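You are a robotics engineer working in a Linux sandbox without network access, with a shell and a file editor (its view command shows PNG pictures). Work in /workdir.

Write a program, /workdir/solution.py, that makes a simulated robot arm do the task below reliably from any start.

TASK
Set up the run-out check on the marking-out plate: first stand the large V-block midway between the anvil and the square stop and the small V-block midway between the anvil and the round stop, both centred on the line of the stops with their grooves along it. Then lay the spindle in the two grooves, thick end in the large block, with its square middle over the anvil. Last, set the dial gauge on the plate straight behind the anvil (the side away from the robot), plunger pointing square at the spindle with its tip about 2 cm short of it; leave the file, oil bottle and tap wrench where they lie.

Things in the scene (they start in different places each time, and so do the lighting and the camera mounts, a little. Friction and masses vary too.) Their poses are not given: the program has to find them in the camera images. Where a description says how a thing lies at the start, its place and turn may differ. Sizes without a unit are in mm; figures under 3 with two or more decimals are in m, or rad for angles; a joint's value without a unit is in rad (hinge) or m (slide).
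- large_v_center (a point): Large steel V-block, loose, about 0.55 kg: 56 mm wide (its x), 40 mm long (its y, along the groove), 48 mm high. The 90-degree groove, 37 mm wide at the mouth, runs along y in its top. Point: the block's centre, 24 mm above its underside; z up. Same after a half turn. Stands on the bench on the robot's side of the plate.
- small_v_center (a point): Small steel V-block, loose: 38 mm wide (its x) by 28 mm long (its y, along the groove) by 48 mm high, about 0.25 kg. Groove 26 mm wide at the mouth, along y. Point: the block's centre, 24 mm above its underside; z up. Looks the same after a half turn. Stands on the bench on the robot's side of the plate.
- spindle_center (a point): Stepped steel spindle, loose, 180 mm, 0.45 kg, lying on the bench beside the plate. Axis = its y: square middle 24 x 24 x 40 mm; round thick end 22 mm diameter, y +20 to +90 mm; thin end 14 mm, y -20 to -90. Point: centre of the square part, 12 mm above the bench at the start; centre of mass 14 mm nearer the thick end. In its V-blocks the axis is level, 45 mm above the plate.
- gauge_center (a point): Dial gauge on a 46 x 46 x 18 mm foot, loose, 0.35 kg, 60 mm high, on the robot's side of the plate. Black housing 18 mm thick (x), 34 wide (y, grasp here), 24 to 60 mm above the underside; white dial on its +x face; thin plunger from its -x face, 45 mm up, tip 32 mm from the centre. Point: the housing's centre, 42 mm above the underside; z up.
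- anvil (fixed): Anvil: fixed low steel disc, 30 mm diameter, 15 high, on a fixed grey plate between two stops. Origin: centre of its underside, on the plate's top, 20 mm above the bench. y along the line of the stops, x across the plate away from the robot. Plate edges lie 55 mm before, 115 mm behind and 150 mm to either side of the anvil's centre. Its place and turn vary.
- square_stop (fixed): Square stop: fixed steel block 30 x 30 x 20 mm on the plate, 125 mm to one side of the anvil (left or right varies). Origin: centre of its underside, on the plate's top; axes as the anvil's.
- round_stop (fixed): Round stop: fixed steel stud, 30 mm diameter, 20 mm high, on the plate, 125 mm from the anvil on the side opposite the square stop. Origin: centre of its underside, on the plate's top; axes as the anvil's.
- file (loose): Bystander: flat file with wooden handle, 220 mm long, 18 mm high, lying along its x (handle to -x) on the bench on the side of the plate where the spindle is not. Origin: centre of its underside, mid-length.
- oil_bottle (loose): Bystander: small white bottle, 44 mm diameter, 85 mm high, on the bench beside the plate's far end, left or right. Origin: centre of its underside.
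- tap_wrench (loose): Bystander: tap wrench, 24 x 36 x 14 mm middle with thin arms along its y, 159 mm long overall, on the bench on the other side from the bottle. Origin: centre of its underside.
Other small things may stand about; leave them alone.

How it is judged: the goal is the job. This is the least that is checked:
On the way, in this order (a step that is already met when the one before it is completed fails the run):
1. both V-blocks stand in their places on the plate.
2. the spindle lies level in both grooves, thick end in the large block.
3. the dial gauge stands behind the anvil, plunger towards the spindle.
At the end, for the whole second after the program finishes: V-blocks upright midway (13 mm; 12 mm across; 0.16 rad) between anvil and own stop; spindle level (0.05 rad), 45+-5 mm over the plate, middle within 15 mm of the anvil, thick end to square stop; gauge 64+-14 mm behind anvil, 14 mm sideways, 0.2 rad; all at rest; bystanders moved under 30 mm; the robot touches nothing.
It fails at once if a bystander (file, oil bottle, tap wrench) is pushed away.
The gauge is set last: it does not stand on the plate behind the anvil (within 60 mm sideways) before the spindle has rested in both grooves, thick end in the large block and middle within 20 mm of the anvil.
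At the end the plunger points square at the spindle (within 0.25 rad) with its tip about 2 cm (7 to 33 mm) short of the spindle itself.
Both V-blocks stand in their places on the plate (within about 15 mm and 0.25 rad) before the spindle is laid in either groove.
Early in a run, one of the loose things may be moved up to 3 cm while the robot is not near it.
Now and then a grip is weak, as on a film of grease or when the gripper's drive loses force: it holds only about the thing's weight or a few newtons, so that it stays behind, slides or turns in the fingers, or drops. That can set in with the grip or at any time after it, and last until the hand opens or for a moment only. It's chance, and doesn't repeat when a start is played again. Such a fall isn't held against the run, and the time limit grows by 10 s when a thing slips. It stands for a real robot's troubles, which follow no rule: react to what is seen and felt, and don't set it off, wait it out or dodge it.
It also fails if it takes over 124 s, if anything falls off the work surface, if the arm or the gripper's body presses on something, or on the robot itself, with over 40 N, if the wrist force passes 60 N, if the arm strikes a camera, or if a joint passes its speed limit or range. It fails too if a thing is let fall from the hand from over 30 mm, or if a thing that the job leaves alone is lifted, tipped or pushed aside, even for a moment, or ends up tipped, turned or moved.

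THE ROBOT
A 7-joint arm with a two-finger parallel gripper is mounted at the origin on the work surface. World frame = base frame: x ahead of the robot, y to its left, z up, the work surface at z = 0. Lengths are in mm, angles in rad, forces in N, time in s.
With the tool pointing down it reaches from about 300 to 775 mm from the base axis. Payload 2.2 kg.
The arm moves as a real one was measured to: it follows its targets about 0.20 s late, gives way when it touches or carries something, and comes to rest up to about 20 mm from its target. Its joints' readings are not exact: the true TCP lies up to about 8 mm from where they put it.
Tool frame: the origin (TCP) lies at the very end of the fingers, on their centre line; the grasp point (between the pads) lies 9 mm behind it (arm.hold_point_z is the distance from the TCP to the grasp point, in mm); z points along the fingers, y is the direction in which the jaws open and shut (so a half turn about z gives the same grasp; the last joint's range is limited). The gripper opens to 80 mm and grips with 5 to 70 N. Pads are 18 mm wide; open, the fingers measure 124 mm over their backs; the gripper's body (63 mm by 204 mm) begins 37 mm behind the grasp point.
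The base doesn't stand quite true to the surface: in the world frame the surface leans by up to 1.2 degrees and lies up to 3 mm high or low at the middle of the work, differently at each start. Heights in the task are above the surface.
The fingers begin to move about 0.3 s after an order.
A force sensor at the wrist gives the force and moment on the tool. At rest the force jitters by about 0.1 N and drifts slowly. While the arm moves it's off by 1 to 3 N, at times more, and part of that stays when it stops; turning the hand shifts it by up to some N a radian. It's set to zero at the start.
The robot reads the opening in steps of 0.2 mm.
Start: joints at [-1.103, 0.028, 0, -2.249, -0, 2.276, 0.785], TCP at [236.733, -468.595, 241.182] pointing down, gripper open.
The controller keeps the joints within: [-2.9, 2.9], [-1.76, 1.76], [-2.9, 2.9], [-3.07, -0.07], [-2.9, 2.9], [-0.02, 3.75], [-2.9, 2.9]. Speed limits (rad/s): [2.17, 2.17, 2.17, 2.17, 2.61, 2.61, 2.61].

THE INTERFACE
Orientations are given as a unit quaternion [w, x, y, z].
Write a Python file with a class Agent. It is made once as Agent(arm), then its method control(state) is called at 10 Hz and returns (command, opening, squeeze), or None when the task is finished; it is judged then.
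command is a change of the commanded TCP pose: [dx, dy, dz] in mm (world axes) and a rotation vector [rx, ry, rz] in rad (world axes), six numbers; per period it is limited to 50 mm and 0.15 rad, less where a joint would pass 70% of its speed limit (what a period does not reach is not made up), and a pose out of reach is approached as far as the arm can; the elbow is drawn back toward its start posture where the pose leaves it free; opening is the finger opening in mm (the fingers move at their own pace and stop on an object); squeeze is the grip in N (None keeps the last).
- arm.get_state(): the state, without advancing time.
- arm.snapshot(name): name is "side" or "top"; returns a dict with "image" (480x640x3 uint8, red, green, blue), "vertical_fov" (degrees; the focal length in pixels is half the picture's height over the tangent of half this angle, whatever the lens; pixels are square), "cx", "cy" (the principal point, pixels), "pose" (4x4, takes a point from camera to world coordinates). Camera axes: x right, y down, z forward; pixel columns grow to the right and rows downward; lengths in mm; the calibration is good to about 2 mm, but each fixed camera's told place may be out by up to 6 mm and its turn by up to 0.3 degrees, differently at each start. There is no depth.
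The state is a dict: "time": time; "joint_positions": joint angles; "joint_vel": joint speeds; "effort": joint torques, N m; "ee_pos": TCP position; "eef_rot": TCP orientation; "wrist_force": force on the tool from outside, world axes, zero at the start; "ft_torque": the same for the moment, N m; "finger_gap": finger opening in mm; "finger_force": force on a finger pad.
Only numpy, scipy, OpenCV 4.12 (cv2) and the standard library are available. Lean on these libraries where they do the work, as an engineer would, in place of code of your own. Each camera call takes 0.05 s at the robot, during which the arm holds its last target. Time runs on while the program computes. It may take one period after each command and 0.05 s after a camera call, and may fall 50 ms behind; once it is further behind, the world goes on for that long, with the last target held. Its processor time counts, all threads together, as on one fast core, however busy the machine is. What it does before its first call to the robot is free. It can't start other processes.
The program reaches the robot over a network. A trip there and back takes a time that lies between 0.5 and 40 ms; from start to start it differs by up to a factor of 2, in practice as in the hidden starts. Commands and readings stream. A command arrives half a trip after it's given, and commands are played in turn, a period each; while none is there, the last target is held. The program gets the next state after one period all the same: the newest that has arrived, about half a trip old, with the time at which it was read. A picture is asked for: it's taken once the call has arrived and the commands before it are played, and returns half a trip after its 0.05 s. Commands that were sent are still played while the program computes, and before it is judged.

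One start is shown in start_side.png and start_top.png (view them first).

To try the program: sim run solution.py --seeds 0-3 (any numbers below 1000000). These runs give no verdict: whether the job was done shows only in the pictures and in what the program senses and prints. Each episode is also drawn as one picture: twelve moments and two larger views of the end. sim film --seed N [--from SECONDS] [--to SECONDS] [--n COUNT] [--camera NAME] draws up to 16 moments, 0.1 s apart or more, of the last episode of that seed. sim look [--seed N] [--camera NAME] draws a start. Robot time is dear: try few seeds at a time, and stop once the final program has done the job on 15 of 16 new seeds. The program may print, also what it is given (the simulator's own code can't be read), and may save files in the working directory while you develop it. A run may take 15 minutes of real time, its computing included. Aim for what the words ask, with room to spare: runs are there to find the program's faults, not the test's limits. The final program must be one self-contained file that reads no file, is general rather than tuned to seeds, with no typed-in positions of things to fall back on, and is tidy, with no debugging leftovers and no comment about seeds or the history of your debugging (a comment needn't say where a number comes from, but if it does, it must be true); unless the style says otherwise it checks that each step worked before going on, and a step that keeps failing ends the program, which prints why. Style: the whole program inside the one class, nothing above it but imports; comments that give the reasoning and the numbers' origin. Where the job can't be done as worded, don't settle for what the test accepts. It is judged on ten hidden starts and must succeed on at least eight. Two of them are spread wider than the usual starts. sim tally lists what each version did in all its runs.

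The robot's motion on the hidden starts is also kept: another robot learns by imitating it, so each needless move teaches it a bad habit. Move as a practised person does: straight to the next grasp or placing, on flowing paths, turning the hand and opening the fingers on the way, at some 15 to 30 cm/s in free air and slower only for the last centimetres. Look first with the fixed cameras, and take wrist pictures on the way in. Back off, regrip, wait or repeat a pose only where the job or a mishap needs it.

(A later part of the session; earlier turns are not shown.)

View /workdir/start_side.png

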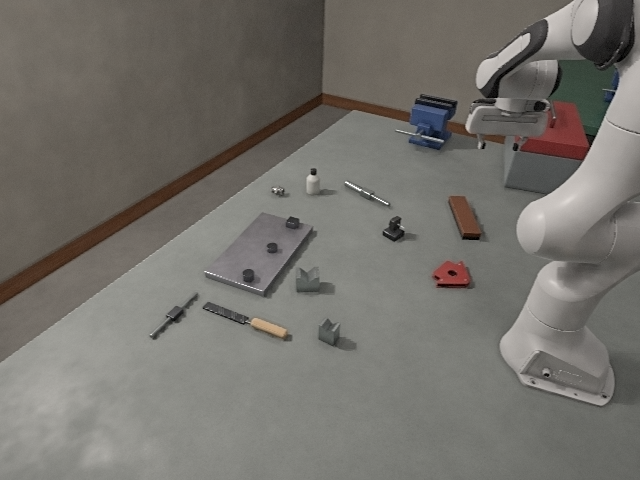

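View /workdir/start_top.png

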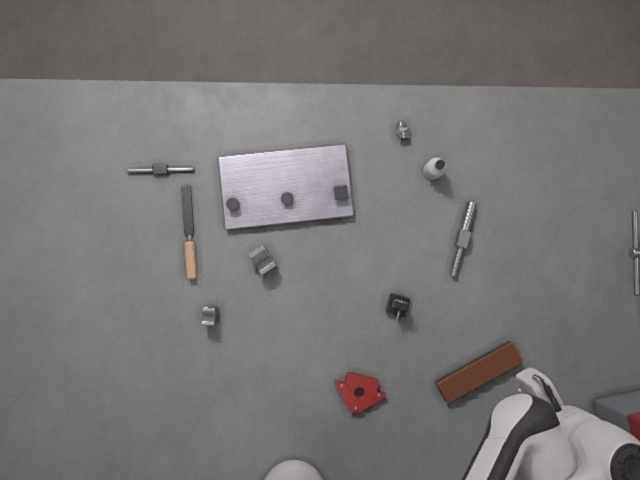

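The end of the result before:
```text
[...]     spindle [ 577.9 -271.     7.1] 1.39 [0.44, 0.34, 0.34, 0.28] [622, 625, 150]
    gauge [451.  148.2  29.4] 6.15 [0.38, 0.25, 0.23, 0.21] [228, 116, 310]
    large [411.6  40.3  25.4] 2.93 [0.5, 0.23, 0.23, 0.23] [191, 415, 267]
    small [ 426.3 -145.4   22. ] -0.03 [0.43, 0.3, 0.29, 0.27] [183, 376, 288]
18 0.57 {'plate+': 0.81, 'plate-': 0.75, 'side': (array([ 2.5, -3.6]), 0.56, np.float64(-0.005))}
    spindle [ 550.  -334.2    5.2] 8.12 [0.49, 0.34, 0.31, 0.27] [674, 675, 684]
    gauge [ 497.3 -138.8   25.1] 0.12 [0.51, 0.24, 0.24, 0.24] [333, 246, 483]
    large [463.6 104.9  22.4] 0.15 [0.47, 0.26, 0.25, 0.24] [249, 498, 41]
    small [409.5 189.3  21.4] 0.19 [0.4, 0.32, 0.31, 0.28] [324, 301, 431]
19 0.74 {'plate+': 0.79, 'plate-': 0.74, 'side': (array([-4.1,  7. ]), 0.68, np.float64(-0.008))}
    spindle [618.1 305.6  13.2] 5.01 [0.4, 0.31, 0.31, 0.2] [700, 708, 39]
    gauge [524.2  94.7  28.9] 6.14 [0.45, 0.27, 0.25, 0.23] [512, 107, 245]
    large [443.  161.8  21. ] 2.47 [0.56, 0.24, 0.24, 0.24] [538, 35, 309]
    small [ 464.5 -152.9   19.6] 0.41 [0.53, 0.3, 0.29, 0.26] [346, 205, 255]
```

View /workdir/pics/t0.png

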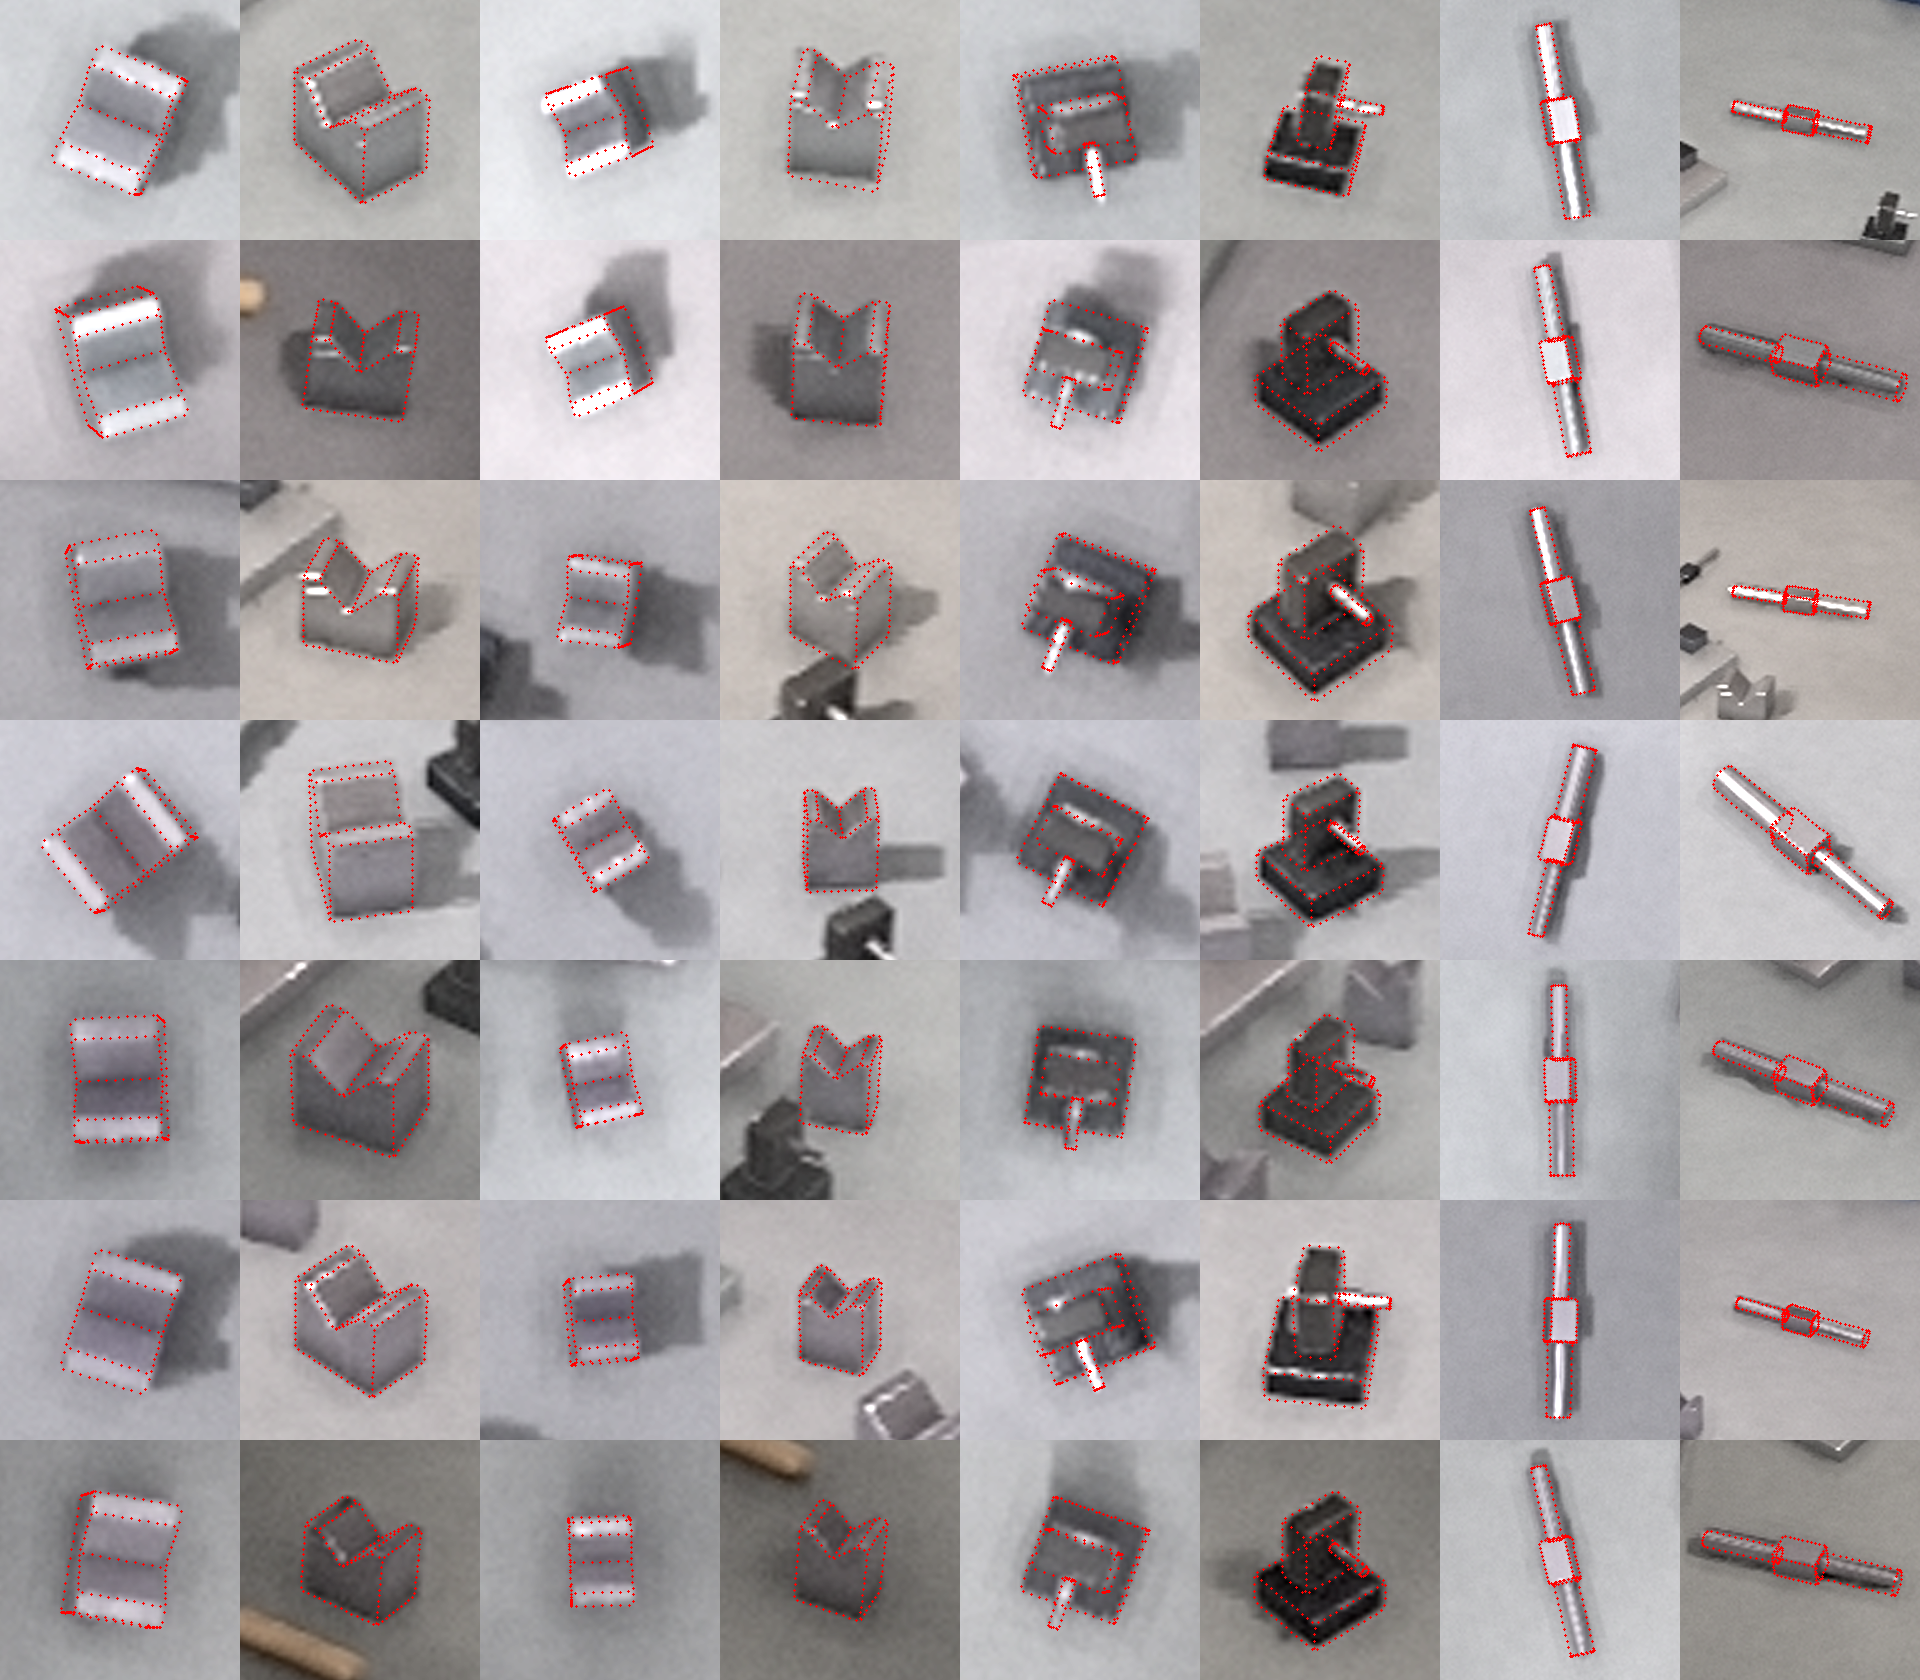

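```bash
cd /workdir; cat > disc.py <<'E'
import pickle,cv2,numpy as np
from vis import *
from scipy.optimize import least_squares
np.set_printoptions(suppress=True,precision=2,linewidth=200)
A=Agent(); obs=[]
for k in (0,1):
  log,pics=pickle.load(open('log/p%d.pkl'%k,'rb'))
  for d in pics:
    v=A.view('top',d['top']); st=d['st']; R=Rotation.from_quat(st['eef_rot'],scalar_first=True).as_matrix()
    R6=R@A.yawed(np.pi/4-st['joint_positions'][6])[0]
    c=A.project(v,st['ee_pos']+R6@[0,0,-300])
    g=cv2.cvtColor(v.image,cv2.COLOR_RGB2GRAY); best=None
    t=np.arange(64)*2*np.pi/64; e=np.exp(1j*t)
    def sc(p):
        q=p[0]+1j*p[1]+p[2]*e
        s=lambda z: ndimage.map_coordinates(v.grey,[z.imag,z.real],order=1)
        return -np.clip(s(q+1.2*e)-s(q-1.2*e),-.6,.6).mean()
    c0=min(([c.real+a,c.imag+b,r] for a in range(-20,21,2) for b in range(-20,21,2) for r in (21,22.5)),key=sc)
    o=optimize.minimize(sc,c0,method='Nelder-Mead',options=dict(initial_simplex=np.array(c0)+np.r_[np.zeros((1,3)),np.eye(3)]))
    obs.append((k,v,st['ee_pos'],R6,o.x)); print(k,o.x,round(o.fun,2),np.round(o.x[0]+1j*o.x[1]-c,1),R6[:,0])
def res(p):
    r=[]
    for k,v,P,R6,x in obs:
        q=P+R6@p[:3]+np.r_[p[3+2*k:5+2*k],0]
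        r+=list((A.back_project(v,x[0]+1j*x[1],q[2])-q)[:2])
    return np.r_[r,p[3:]*.1]
o=least_squares(res,[0,0,-300,0,0,0,0]); print(o.x); print(o.fun[:-4].reshape(-1,2).T)
print([round(x[2]*((P+R6@o.x[:3]-v.eye)@v.rot)[2]/v.focal,1) for k,v,P,R6,x in obs])
# lag model
log,_=pickle.load(open('log/p0.pkl','rb'))
T=np.array([l[2]['time'] for l in log]); U=np.array([l[0][:3] for l in log]); Y=np.array([l[2]['ee_pos'] for l in log])
print(T[32:37])
X=[];Z=[]
for i in range(8,len(T)):
    if T[i]-T[i-7]<0.75:
        for a in range(3): X.append([U[i-j,a]-U[i-j-1,a] for j in range(1,8)]); Z.append(Y[i,a]-Y[i-1,a])
w=np.linalg.lstsq(np.array(X),np.array(Z),rcond=1e-3)[0]; print(w,w.sum(),w@np.arange(1,8),np.std(np.array(X)@w-Z))
for k in (0,1):
  log,pics=pickle.load(open('log/p%d.pkl'%k,'rb'))
  for d in pics:
    st=d['st']; l=min(log,key=lambda l:abs(l[2]['time']-st['time'])); print(l[0],st['ee_pos']-l[0][:3], round(st['time']-l[2]['time'],3))
E
python3 disc.py; for i in $(seq 20 39); do sim run probe.py --seeds $i-$i >/dev/null; done; ls data | wc -l
```

```text
0 [375.74 302.59  21.9 ] -0.6 (-2.5-4.4j) [ 0.96 -0.28 -0.02]
0 [183.47 306.06  21.58] -0.54 (-1.3-3.7j) [ 0.94  0.35 -0.01]
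0 [187.39 303.77  20.75] -0.54 (-1.3-3.5j) [ 0.93  0.35 -0.02]
0 [278.49 210.08  21.15] -0.6 (-2-3.2j) [1.   0.04 0.  ]
0 [275.28 209.89  21.19] -0.6 (-1.9-3.3j) [1.   0.04 0.  ]
0 [411.91 315.8   21.72] -0.6 (-3.1-4.3j) [ 0.88 -0.47 -0.03]
0 [ 88.76 261.43  20.3 ] -0.44 (-0.4-4j) [ 0.83  0.56 -0.  ]
0 [278.37 251.62  21.49] -0.6 (-1.9-3.4j) [ 1.   -0.01 -0.03]
1 [374.67 315.33  21.85] -0.59 (-1.1-0.3j) [ 0.96 -0.28 -0.02]
1 [186.69 315.66  21.59] -0.58 (0.9+1.1j) [ 0.94  0.35 -0.01]
1 [190.38 312.48  20.76] -0.59 (0.8+1j) [ 0.93  0.35 -0.02]
1 [280.95 222.69  21.01] -0.6 (-0.6+1.3j) [1.   0.04 0.  ]
1 [277.64 222.32  20.96] -0.6 (-0.7+1j) [1.   0.04 0.  ]
1 [410.3  328.48  21.47] -0.58 (-1.1-0.5j) [ 0.88 -0.47 -0.03]
1 [ 92.98 271.38  20.74] -0.55 (1.1+2.4j) [ 0.83  0.56 -0.  ]
1 [280.59 263.55  21.26] -0.6 (-0+1.1j) [ 1.   -0.01 -0.03]
[   0.33   -1.99 -293.35    5.78    1.7    -1.73   -1.01]
[[-0.16  0.02 -0.01 -0.17  0.03 -0.76  1.51 -0.41  0.76 -0.14 -0.06 -0.08  0.3   0.64 -1.26 -0.19]
 [-0.41  0.15  0.24 -0.03 -0.12  0.14  0.18 -0.14  0.27 -0.62 -0.64  0.51  0.64 -0.05  0.28 -0.41]]
[np.float64(33.6), np.float64(33.3), np.float64(33.1), np.float64(33.0), np.float64(33.1), np.float64(33.5), np.float64(31.6), np.float64(33.5), np.float64(34.2), np.float64(33.9), np.float64(33.7), np.float64(33.2), np.float64(33.2), np.float64(33.8), np.float64(32.8), np.float64(33.7)]
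[3.2  3.3  3.4  3.61 3.71]
[ 0.08  0.23  0.41  0.31  0.06 -0.05 -0.05] 0.998936309186812 2.689270568198302 0.7362640047736472
[ 450.   -145.18  130.      0.01] [-8.91 -1.95 -1.86] -0.1
[450.   150.   128.26   0.6 ] [-7.02 -3.75 -1.  ] -0.1
[452.88 147.12 100.58   0.62] [-10.92  -1.49  -2.18] -0.1
[600.     1.59 130.     1.57] [-6.58 -2.66 -3.9 ] -0.1
[599.89   4.88 130.     1.57] [-6.42 -1.18 -4.07] 0.1
[ 420.45 -197.74  130.     -1.56] [-0.71 -1.38 -7.48] -0.1
[520.   296.54 130.    -0.01] [-4.71 -1.25 -5.2 ] -0.1
[520.    0.  130.   -0.6] [-0.07 -0.74 -7.92] 0.208
[ 450.   -145.18  130.      0.01] [-8.91 -1.95 -1.86] -0.1
[450.   150.   129.74   0.6 ] [-7.03 -3.75 -2.48] 0.1
[452.88 147.12 100.58   0.62] [-10.92  -1.49  -2.19] -0.1
[600.     1.59 130.     1.57] [-6.59 -2.65 -3.91] -0.1
[599.89   4.88 130.     1.57] [-6.42 -1.17 -4.07] 0.1
[ 420.45 -197.74  130.     -1.56] [-0.71 -1.38 -7.47] -0.1
[520.   296.54 130.    -0.01] [-4.71 -1.26 -5.21] -0.1
[520.    0.  130.   -0.6] [-0.07 -0.74 -7.91] 0.2
40
```

```bash
cd /workdir; python3 - <<'E'
s=open('vis.py').read()
s=s.replace('''            "plate+": plate(1)''','''            "bottle": [self.prism(circle(0,0,44),"z",-42,12)[:], self.prism(circle(0,0,20),"z",27,42)],
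            "plate+": plate(1)''')
s=s.replace("gauge=30)","gauge=30,bottle=42)").replace('''{"large": (16''','''{"bottle":(1,1),"large": (16''')
s=s.replace("(m * (m + 0.03) + 1e-4)","(m * (m + Agent.M0) + Agent.E0)").replace("    CELL = 3.0","    CELL = 3.0\n    M0=.03;E0=1e-4")
s=s.replace('''    def survey(''','''    def sample(self, v, image, pts):
        pix = self.project(v, pts)
        return ndimage.map_coordinates(image, [pix.imag, pix.real], order=1, mode='nearest')
    def thick_vote(self, views, fit):
        rot = self.yawed(fit.yaw)[0]
        axis = rot[:, 1]; out=[]
        for v in views:
            across = np.cross(axis, v.eye - fit.pos); across /= np.linalg.norm(across)
            u = np.linspace(-1.25, 1.25, 21)
            def profile(end, r, off):
                pts = fit.pos + axis * end * np.linspace(32, 82, 18)[:, None, None] + across * (u * r + off)[:, None]
                return self.sample(v, v.grey, pts).mean(0)
            def misfit(end):
                return min(np.std(profile(end, 11, a) - profile(-end, 7, b)) for a in (-1,0,1) for b in (-1,0,1))
            out.append(np.log(misfit(-1) / misfit(1)))
        return np.array(out)
    def tone(self,name,views,f):
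        rot=self.yawed(f.yaw)[0]
        pts=f.pos+self.shapes[name][:,0]@rot.T*0.6 if name!='spindle' else f.pos+np.outer(np.linspace(-85,85,30),rot[:,1])
        out=[]
        for v in views:
            t=np.exp(2j*np.pi*np.arange(24)/24); ring=f.pos+60*np.c_[t.real,t.imag,0*t.real]
            out.append(np.median(self.sample(v,v.grey,pts))-np.median(self.sample(v,v.grey,ring)))
        v=views[0]
        out.append(np.mean(abs(self.sample(v,v.image[...,0].astype(np.float32)-v.image[...,2],pts))))
        return np.array(out)
    def survey(''')
s=s.replace('("spindle", "gauge", "large", "small")','("spindle", "large","gauge", "small","bottle")').replace("4 if name == 'spindle' else 10","5 if name == 'spindle' else 14")
open('vis.py','w').write(s)
E
cat > tv2.py <<'E'
import pickle,cv2,numpy as np,sys,time
from vis import Agent
np.set_printoptions(suppress=True,precision=2,linewidth=200)
Agent.M0=float(sys.argv[1]);Agent.E0=float(sys.argv[2])
A=Agent(); M={}
for k in range(40):
    d=pickle.load(open('data/s%03d.pkl'%k,'rb')); A.side_fix[:]=0
    V=A.view('top',d['top']),A.view('side',d['side']); F=A.survey(*V)
    line='%d '%k
    M.setdefault('plate',[]).append((0,0,abs(A.dbg['plate+']-A.dbg['plate-'])))
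    for n,c in A.cands.items():
        o=[f for f in c if np.hypot(*(f.pos-c[0].pos)[:2])>40][0]
        M.setdefault(n,[]).append((c[0].score,o.score,c[0].score-o.score))
        if n!='large': line+=' | %s %.2f %s %.2f %s'%(n[:2],c[0].score,A.tone(n,V,c[0]).round(1),o.score,A.tone(n,V,o).round(1))
    f=F['spindle']; vote=A.thick_vote(V,f)*np.sign(-np.sin(f.yaw)); M.setdefault('vote',[]).append((*vote,vote.sum()))
    if len(sys.argv)>3: print(line.replace('  ',' '),vote)
for n,m in M.items(): m=np.array(m); print(sys.argv[1:3],n,m.min(0),m.mean(0),m.max(0),np.sort(m[:,2])[:4])
E
export OMP_NUM_THREADS=1; python3 tv2.py .03 1e-4 v > o1 & python3 tv2.py .015 1e-4 >o2 & python3 tv2.py .005 2e-4 > o3 & python3 tv2.py .005 0.5e-4 >o4; wait; cat o1 o2 o3 o4
```

```text
0 | sp 0.46 [0.3 0.2 3.8] 0.34 [-0.4 -0.5 18.6] | ga 0.43 [-0.5 -0.5 1.7] 0.28 [-0.3 -0.3 5.6] | sm 0.39 [-0.3 -0.3 5.4] 0.31 [-0.7 -0.5 3.3] | bo 0.53 [-0.1 0.2 1.7] 0.29 [-0.4 -0.3 4.9] [1.19 1.32]
1 | sp 0.45 [ 0. -0.1 4.6] 0.36 [-0.1 -0.6 30. ] | ga 0.38 [-0.4 -0.9 3. ] 0.22 [-0.3 -0.4 46.2] | sm 0.48 [-0.2 -0.3 6.2] 0.27 [-0.5 -0.6 5.6] | bo 0.31 [-0.3 -0.3 5.1] 0.25 [-0.6 -0.  5.8] [1.37 1.23]
2 | sp 0.41 [0.2 0.4 2.3] 0.34 [-0. -0.2 27.3] | ga 0.40 [-0.5 -0.9 2.2] 0.24 [-0.2 -0.3 3.4] | sm 0.41 [-0.2 -0.3 3.3] 0.28 [-0.2 -0.2 3.3] | bo 0.25 [-0.6 -0.3 6.1] 0.25 [-0.8 -0.  5.3] [0.66 0.58]
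3 | sp 0.42 [0. 0.5 1.9] 0.36 [-0.5 -0.8 18.7] | ga 0.45 [-0.6 -1.1 1.5] 0.28 [-0.5 -0.3 1.7] | sm 0.45 [-0.3 -0.5 1.9] 0.30 [-0.4 -0.3 1.7] | bo 0.28 [-0.3 -0.4 2.1] 0.27 [-0.7 -0.7 4. ] [1.01 1.01]
4 | sp 0.42 [ 0. -0.1 4.4] 0.33 [-0.4 -0.2 23.5] | ga 0.44 [-0.5 -0.6 1.8] 0.25 [-0.3 -0.2 4.5] | sm 0.43 [-0.2 -0.4 5.7] 0.32 [-0.6 -0.6 2.4] | bo 0.36 [0.2 0.1 1.5] 0.28 [-0.6 -0.2 1.9] [0.86 0.46]
5 | sp 0.44 [0.2 0.1 5.4] 0.42 [-0.6 -0.7 17. ] | ga 0.49 [-0.5 -0.8 3.5] 0.25 [-0.3 -0.4 6.3] | sm 0.46 [-0.3 -0.3 6. ] 0.33 [-0.3 -0.3 6.4] | bo 0.28 [-0.3 -0.3 5.9] 0.26 [-0.7 -0.3 5.6] [0.91 1.05]
6 | sp 0.46 [ 0. -0.2 2.2] 0.35 [-0.2 -0.4 16.9] | ga 0.47 [-0.5 -1.  1.5] 0.27 [-0.3 -0.4 50.6] | sm 0.36 [-0.1 -0.2 2.6] 0.33 [-0.5 -0.7 3. ] | bo 0.32 [-0.6 -0.7 3.1] 0.27 [-0.7 -0.  3. ] [1.35 0.75]
7 | sp 0.44 [ 0. -0.2 2.6] 0.34 [-0.4 -0.3 19.8] | ga 0.45 [-0.6 -1.  1.9] 0.23 [-0.3 -0.4 3. ] | sm 0.45 [-0.3 -0.3 2.8] 0.31 [-0.2 -0.3 3. ] | bo 0.53 [-0.2 -0.2 0.7] 0.31 [-0.6 0.  6.1] [1.4  1.13]
8 | sp 0.45 [ 0.2 -0.3 8.5] 0.31 [-0.3 0.2 14.7] | ga 0.45 [-0.7 -0.6 2.9] 0.25 [-0.3 -0. 40.7] | sm 0.42 [-0.2 -0.1 8.7] 0.34 [-0.7 -0.5 4.3] | bo 0.29 [-0.8 -0.5 4.3] 0.27 [-0.3 -0.  7.9] [1.62 0.96]
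9 | sp 0.41 [0.1 0.3 2.6] 0.32 [-0.3 -0.5 19.5] | ga 0.41 [-0.6 -0.6 1.3] 0.25 [-0.2 -0.2 5.1] | sm 0.45 [-0.3 -0.2 4.3] 0.30 [-0.7 -0.4 2.9] | bo 0.51 [-0.1 0.2 4.1] 0.29 [-0.4 -0.2 3.8] [-0.27  1.45]
10 | sp 0.44 [-0.1 -0.1 6.7] 0.34 [-0.2 -0.6 22.7] | ga 0.25 [-0.4 -0.4 3.1] 0.25 [-0.3 -0.2 8.5] | sm 0.39 [-0.3 -0.2 7.8] 0.33 [0.3 0.3 0.8] | bo 0.48 [0.3 0.3 0.9] 0.26 [-0.6 -0.3 4.1] [0.34 1.07]
11 | sp 0.44 [ 0.1 -0.2 3. ] 0.33 [-0.3 -0.2 16.9] | ga 0.49 [-0.7 -0.6 1.8] 0.28 [-0.3 -0.1 57.8] | sm 0.42 [-0.1 -0.1 2.9] 0.31 [-0.6 -0.5 3.2] | bo 0.56 [0.1 0.1 2.5] 0.25 [-0.7 -0.1 1.6] [0.87 0.71]
12 | sp 0.46 [0.3 0.1 4. ] 0.32 [-0.3 -0.2 17.5] | ga 0.54 [-0.6 -1.1 2.3] 0.28 [-0.3 -0.3 41.3] | sm 0.42 [-0.1 -0.4 4.6] 0.35 [-0.6 -0.4 5. ] | bo 0.48 [-0.2 -0.2 0.7] 0.36 [-0.3 -0.4 3.6] [1.09 1.39]
13 | sp 0.44 [0.3 0.5 4.9] 0.31 [-0.1 -0.6 17.7] | ga 0.33 [-0.7 -0.8 4.3] 0.26 [-0.2 -0.1 5.7] | sm 0.41 [-0.2 -0.2 5. ] 0.31 [-0.5 -0.7 7. ] | bo 0.63 [0.1 0.2 1.4] 0.27 [-0.2 -0.2 4.9] [1.37 1.13]
14 | sp 0.47 [ 0.2 -0.1 4.9] 0.34 [-0.2 -0.3 19. ] | ga 0.49 [-0.6 -1.  1.3] 0.24 [-0.3 -0.1 5.6] | sm 0.41 [-0.2 -0.4 5.3] 0.28 [-0.5 -0.6 5.6] | bo 0.26 [-0.4 -0.5 3.5] 0.24 [-0.4 -0.  5.7] [1.69 1.27]
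15 | sp 0.46 [ 0.4 -0.  1.5] 0.30 [-0.3 -0.1 13.2] | ga 0.36 [-0.3 -1.1 0.9] 0.25 [-0.3 -0.3 41.2] | sm 0.53 [-0.2 -0.5 2. ] 0.32 [-0.3 -0.6 2.6] | bo 0.32 [-0.6 -1.1 0.7] 0.28 [-0.2 -0.  2.3] [1.3 0.8]
16 | sp 0.51 [-0. -0.7 5. ] 0.32 [-0.5 -0.2 17.3] | ga 0.46 [-0.6 -0.9 2.3] 0.26 [-0.3 -0.2 5.2] | sm 0.42 [-0.3 -0.5 4.8] 0.31 [-0.7 -0.8 3.7] | bo 0.26 [-0.6 -0.6 3.5] 0.24 [-0.7 -0.7 3.7] [ 0.9  -0.23]
17 | sp 0.44 [-0. -0.4 4.7] 0.34 [-0.2 -0.7 16.1] | ga 0.38 [-0.4 -1.  3.1] 0.25 [-0.6 -0.8 6.5] | sm 0.43 [-0.3 -0.3 5.6] 0.30 [-0.3 -0.3 6.1] | bo 0.26 [-0.6 -0.7 6.3] 0.25 [-0.6 -0.3 6.5] [0.66 0.33]
18 | sp 0.49 [ 0.1 -0.3 7.5] 0.34 [-0.1 -0.3 24.5] | ga 0.51 [-0.5 -0.8 2.9] 0.24 [-0.3 -0.2 62.8] | sm 0.40 [-0.1 -0.3 10.3] 0.32 [0.3 0.3 1.3] | bo 0.30 [-0.6 -0.2 5.3] 0.25 [-0.7 -0.  5.3] [1.52 1.09]
19 | sp 0.40 [ 0.1 -0.  1.8] 0.31 [-0.1 -0.3 18.2] | ga 0.45 [-0.4 -1.  2. ] 0.27 [-0.2 -0.2 40.3] | sm 0.53 [-0.2 -0.4 2. ] 0.30 [-0.4 -0.6 4.7] | bo 0.28 [-0.3 -0.4 2. ] 0.27 [-0.4 -0.2 5.4] [-0.11 -0.14]
20 | sp 0.41 [ 0.1 -0.4 5.7] 0.33 [-0.2 -0.1 14.7] | ga 0.45 [-0.6 -0.7 1.5] 0.24 [-0.4 -0.2 57.2] | sm 0.40 [-0.1 -0.2 6.5] 0.31 [-0.2 -0.  7.1] | bo 0.32 [-0.5 -0.7 3.2] 0.29 [-0.6 -0.8 1.8] [1.32 0.25]
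21 | sp 0.49 [-0.  0.1 2.7] 0.35 [-0.4 -0.8 17. ] | ga 0.43 [-0.5 -1.2 1.3] 0.22 [-0.4 -0.5 3.2] | sm 0.43 [-0.3 -0.4 3. ] 0.30 [-0.3 -0.4 3.2] | bo 0.45 [-0.3 -0.3 0.7] 0.27 [-0.5 -0.6 3.1] [1.32 1.21]
22 | sp 0.45 [0.2 0.1 6.5] 0.31 [-0.1 -0.3 19. ] | ga 0.44 [-0.6 -0.5 2.3] 0.26 [-0.1 -0.2 10.1] | sm 0.45 [-0.1 -0.2 9. ] 0.30 [-0.4 -0.3 3.4] | bo 0.25 [-0.6 -0.3 2.8] 0.25 [-0.3 -0.5 9.7] [2.09 0.87]
23 | sp 0.45 [ 0.3 -0.1 6.1] 0.31 [-0.3 -0.7 19.2] | ga 0.41 [-0.5 -1.  2.6] 0.29 [-0.2 -0.  5.3] | sm 0.47 [-0.2 -0.4 5.7] 0.34 [-0.5 -0.4 5.8] | bo 0.51 [ 0. -0.3 3.7] 0.28 [-0.4 -0.1 6.3] [1.43 1.33]
24 | sp 0.42 [0.1 0.1 1.6] 0.35 [ 0. -0.4 25.7] | ga 0.47 [-0.5 -0.8 1.5] 0.27 [-0.1 -0.2 2.5] | sm 0.47 [-0.2 -0.2 2.2] 0.33 [-0.2 -0.2 2.3] | bo 0.55 [-0.1 0.2 1.1] 0.28 [-0.4 -0.4 5.7] [-0.51 -0.74]
25 | sp 0.43 [ 0. -0.6 6.2] 0.33 [-0.1 0.2 24.3] | ga 0.40 [-0.5 -0.8 3.5] 0.24 [-0.2 -0.3 6.2] | sm 0.44 [-0.2 -0.3 5.9] 0.29 [-0.3 -0.4 7.3] | bo 0.29 [-0.3 -0.3 5.7] 0.29 [-0.3 -0.3 7. ] [ 1.74 -0.34]
26 | sp 0.45 [ 0.1 -0.1 4.5] 0.34 [-0.2 -0.4 16.1] | ga 0.42 [-0.4 -0.7 2.5] 0.28 [-0.3 0.  5.1] | sm 0.42 [-0.2 -0.3 6.7] 0.31 [0.2 0.3 0.5] | bo 0.57 [0.2 0.2 0.4] 0.27 [-0.6 -0.3 4.5] [1.37 0.72]
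27 | sp 0.42 [0.2 0.1 6.1] 0.34 [-0.2 -0. 22.8] | ga 0.47 [-0.5 -0.8 1.8] 0.26 [-0.2 -0.1 4.3] | sm 0.46 [ 0.1 -0.3 7.5] 0.33 [-0.5 -0.5 5.2] | bo 0.30 [-0.4 -0.3 4.6] 0.28 [-0.6 -0.3 4.7] [0.25 0.84]
28 | sp 0.48 [0.2 0.1 3.1] 0.34 [-0.2 -0.2 17.3] | ga 0.43 [-0.5 -0.6 2.1] 0.29 [-0.1 -0.3 4.5] | sm 0.48 [-0. -0.4 4.1] 0.32 [-0. -0.3 4.4] | bo 0.32 [-0.1 -0.3 3.9] 0.29 [-0.4 -0.2 5.1] [1.57 1.08]
29 | sp 0.42 [0.1 0.3 8.3] 0.35 [-0.2 -0.3 21.9] | ga 0.44 [-0.6 -0.7 2.3] 0.26 [-0.5 -0.6 3.8] | sm 0.39 [-0. -0.2 10. ] 0.34 [-0.2 -0.2 10.8] | bo 0.47 [-0.2 -0.  0.7] 0.28 [-0.6 -0.6 1.9] [1.2 0.6]
30 | sp 0.46 [ 0.2 -0.7 0.6] 0.34 [-0.4 -0.2 15.6] | ga 0.50 [-0.5 -1.1 0.6] 0.27 [-0.3 -0.3 49.8] | sm 0.56 [-0.1 -0.4 1.3] 0.34 [-0.5 -0.6 2.7] | bo 0.50 [-0.2 -0.3 2. ] 0.25 [-0.5 -0.2 2.7] [ 0.35 -0.12]
31 | sp 0.45 [ 0.1 -0.  0.8] 0.34 [ 0.2 -0.1 1.4] | ga 0.48 [-0.6 -0.8 1.4] 0.29 [-0.3 -0.1 62.4] | sm 0.36 [ 0.1 -0.2 0.6] 0.34 [-0.7 -0.7 3.9] | bo 0.60 [0.2 0.1 0.3] 0.27 [-0.1 -0.1 0.8] [0.66 0.47]
32 | sp 0.46 [-0.  0.1 1.5] 0.34 [-0.6 -0.7 13.7] | ga 0.42 [-0.4 -0.8 1.4] 0.26 [-0.3 -0.3 1.2] | sm 0.40 [-0.3 -0.2 1. ] 0.32 [-0.7 -0.5 3.4] | bo 0.25 [-0.2 -0.2 1.1] 0.24 [-0.8 -0.5 2.9] [1.5  1.35]
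33 | sp 0.42 [ 0.1 -0.2 0.9] 0.30 [-0.4 -0.4 16.5] | ga 0.35 [-0.4 -0.6 1.6] 0.23 [-0.3 -0.3 1. ] | sm 0.41 [-0.3 -0.3 1.1] 0.28 [0.2 0.3 0.4] | bo 0.56 [0.1 0.3 0.3] 0.26 [-0.7 -0.3 5.1] [1.67 0.86]
34 | sp 0.42 [ 0. -0.4 2. ] 0.31 [-0.1 0. 22.1] | ga 0.46 [-0.4 -0.5 0.8] 0.22 [-0.6 -0.3 4. ] | sm 0.46 [-0.2 -0.3 3.1] 0.28 [-0.1 -0.3 3.1] | bo 0.27 [-0.4 -0.2 3.6] 0.23 [-0.6 -0.  3.8] [ 0.16 -0.41]
35 | sp 0.42 [ 0.1 -0.2 5.7] 0.32 [-0.1 -0.3 17.3] | ga 0.42 [-0.4 -0.7 2.2] 0.23 [0.2 0.3 8.3] | sm 0.39 [-0.1 -0.2 6.1] 0.33 [-0.4 -0.5 6.8] | bo 0.44 [0.2 0.2 0.4] 0.30 [-0.4 -0.5 6.7] [1.21 1.27]
36 | sp 0.48 [ 0.2 -0.2 9.2] 0.35 [-0.3 -0.1 22.6] | ga 0.44 [-0.4 -0.8 3.2] 0.25 [-0.2 -0.2 11.1] | sm 0.46 [-0.2 -0.3 10. ] 0.26 [-0.3 -0.2 7.2] | bo 0.54 [-0.1 -0.  1.3] 0.28 [-0.2 -0.2 8.2] [1.53 0.73]
37 | sp 0.44 [ 0.1 -0.4 5.7] 0.28 [-0.2 -0.3 4.6] | ga 0.46 [-0.5 -0.6 1.9] 0.21 [-0.4 -0.2 6.9] | sm 0.43 [-0.4 -0.3 6.4] 0.36 [-0.8 -0.5 4.5] | bo 0.58 [-0.2 0.2 0.8] 0.29 [-0.8 -0.5 4.6] [0.82 0.69]
38 | sp 0.45 [ 0.2 -0.6 3.7] 0.33 [-0.2 0.1 25.5] | ga 0.48 [-0.5 -0.9 1.6] 0.23 [-0.4 0.  4.5] | sm 0.43 [-0. -0.3 4.1] 0.33 [-0.5 -0.7 5. ] | bo 0.56 [-0. -0.3 3.1] 0.27 [-0.5 -0.4 5. ] [1.26 1.42]
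39 | sp 0.45 [ 0.2 -0.3 4.2] 0.35 [-0.2 -0.1 18.5] | ga 0.42 [-0.6 -0.4 0.8] 0.28 [-0.2 -0.1 7. ] | sm 0.49 [-0.2 -0.3 6.6] 0.29 [-0.6 -0.2 3.2] | bo 0.39 [-0.1 -0.2 2.3] 0.30 [-0.6 -0.4 3. ] [-0.1   0.54]
['.03', '1e-4'] plate [0.   0.   0.03] [0.   0.   0.06] [0.   0.   0.08] [0.03 0.04 0.04 0.04]
['.03', '1e-4'] spindle [0.4  0.28 0.02] [0.44 0.33 0.11] [0.51 0.42 0.19] [0.02 0.06 0.07 0.07]
['.03', '1e-4'] large [0.31 0.23 0.06] [0.49 0.26 0.23] [0.58 0.3  0.33] [0.06 0.13 0.15 0.16]
['.03', '1e-4'] gauge [0.25 0.21 0.  ] [0.44 0.25 0.18] [0.54 0.29 0.26] [0.   0.07 0.11 0.12]
['.03', '1e-4'] small [0.36 0.26 0.02] [0.44 0.31 0.12] [0.56 0.36 0.22] [0.02 0.03 0.05 0.06]
['.03', '1e-4'] bottle [0.25 0.23 0.  ] [0.41 0.27 0.13] [0.63 0.36 0.36] [0.   0.   0.   0.01]
['.03', '1e-4'] vote [-0.51 -0.74 -1.25] [1.01 0.75 1.76] [2.09 1.45 2.96] [-1.25 -0.26 -0.25  0.23]
['.015', '1e-4'] plate [0.   0.   0.03] [0.   0.   0.06] [0.   0.   0.08] [0.03 0.04 0.04 0.05]
['.015', '1e-4'] spindle [0.44 0.32 0.03] [0.49 0.37 0.12] [0.55 0.46 0.2 ] [0.03 0.06 0.07 0.08]
['.015', '1e-4'] large [0.36 0.24 0.07] [0.55 0.29 0.25] [0.64 0.33 0.37] [0.07 0.16 0.18 0.18]
['.015', '1e-4'] gauge [0.29 0.24 0.02] [0.47 0.29 0.18] [0.57 0.33 0.27] [0.02 0.05 0.05 0.11]
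['.015', '1e-4'] small [0.41 0.3  0.04] [0.48 0.35 0.13] [0.61 0.39 0.23] [0.04 0.05 0.05 0.06]
['.015', '1e-4'] bottle [0.29 0.27 0.  ] [0.45 0.31 0.14] [0.69 0.4  0.37] [0.   0.01 0.01 0.01]
['.015', '1e-4'] vote [-0.27 -0.41 -0.3 ] [1.05 0.75 1.81] [2.19 1.45 3.05] [-0.3  -0.25 -0.18  0.23]
['.005', '2e-4'] plate [0.   0.   0.03] [0.   0.   0.06] [0.   0.   0.09] [0.03 0.04 0.04 0.04]
['.005', '2e-4'] spindle [0.47 0.35 0.03] [0.53 0.4  0.13] [0.59 0.48 0.21] [0.03 0.07 0.07 0.08]
['.005', '2e-4'] large [0.39 0.26 0.08] [0.58 0.32 0.27] [0.68 0.36 0.4 ] [0.08 0.17 0.19 0.2 ]
['.005', '2e-4'] gauge [0.32 0.26 0.01] [0.49 0.31 0.18] [0.59 0.36 0.27] [0.01 0.02 0.04 0.1 ]
['.005', '2e-4'] small [0.44 0.33 0.04] [0.52 0.38 0.14] [0.64 0.42 0.24] [0.04 0.05 0.06 0.06]
['.005', '2e-4'] bottle [0.31 0.29 0.  ] [0.49 0.34 0.15] [0.73 0.43 0.37] [0.   0.01 0.01 0.01]
['.005', '2e-4'] vote [-0.46 -0.41 -0.25] [1.05 0.76 1.81] [2.19 1.45 3.05] [-0.25 -0.24 -0.17  0.37]
['.005', '0.5e-4'] plate [0.   0.   0.03] [0.   0.   0.06] [0.   0.   0.08] [0.03 0.04 0.04 0.04]
['.005', '0.5e-4'] spindle [0.48 0.36 0.02] [0.54 0.41 0.12] [0.59 0.5  0.21] [0.02 0.06 0.07 0.08]
['.005', '0.5e-4'] large [0.4  0.26 0.07] [0.59 0.33 0.26] [0.69 0.38 0.4 ] [0.07 0.18 0.18 0.18]
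['.005', '0.5e-4'] gauge [0.33 0.27 0.02] [0.49 0.32 0.17] [0.59 0.37 0.26] [0.02 0.02 0.05 0.08]
['.005', '0.5e-4'] small [0.45 0.33 0.04] [0.53 0.39 0.14] [0.65 0.43 0.23] [0.04 0.05 0.06 0.07]
['.005', '0.5e-4'] bottle [0.33 0.32 0.  ] [0.5  0.36 0.14] [0.75 0.44 0.37] [0.   0.   0.   0.01]
['.005', '0.5e-4'] vote [-0.48 -0.41 -0.25] [1.03 0.74 1.77] [2.19 1.45 3.06] [-0.25 -0.24 -0.17  0.36]
```

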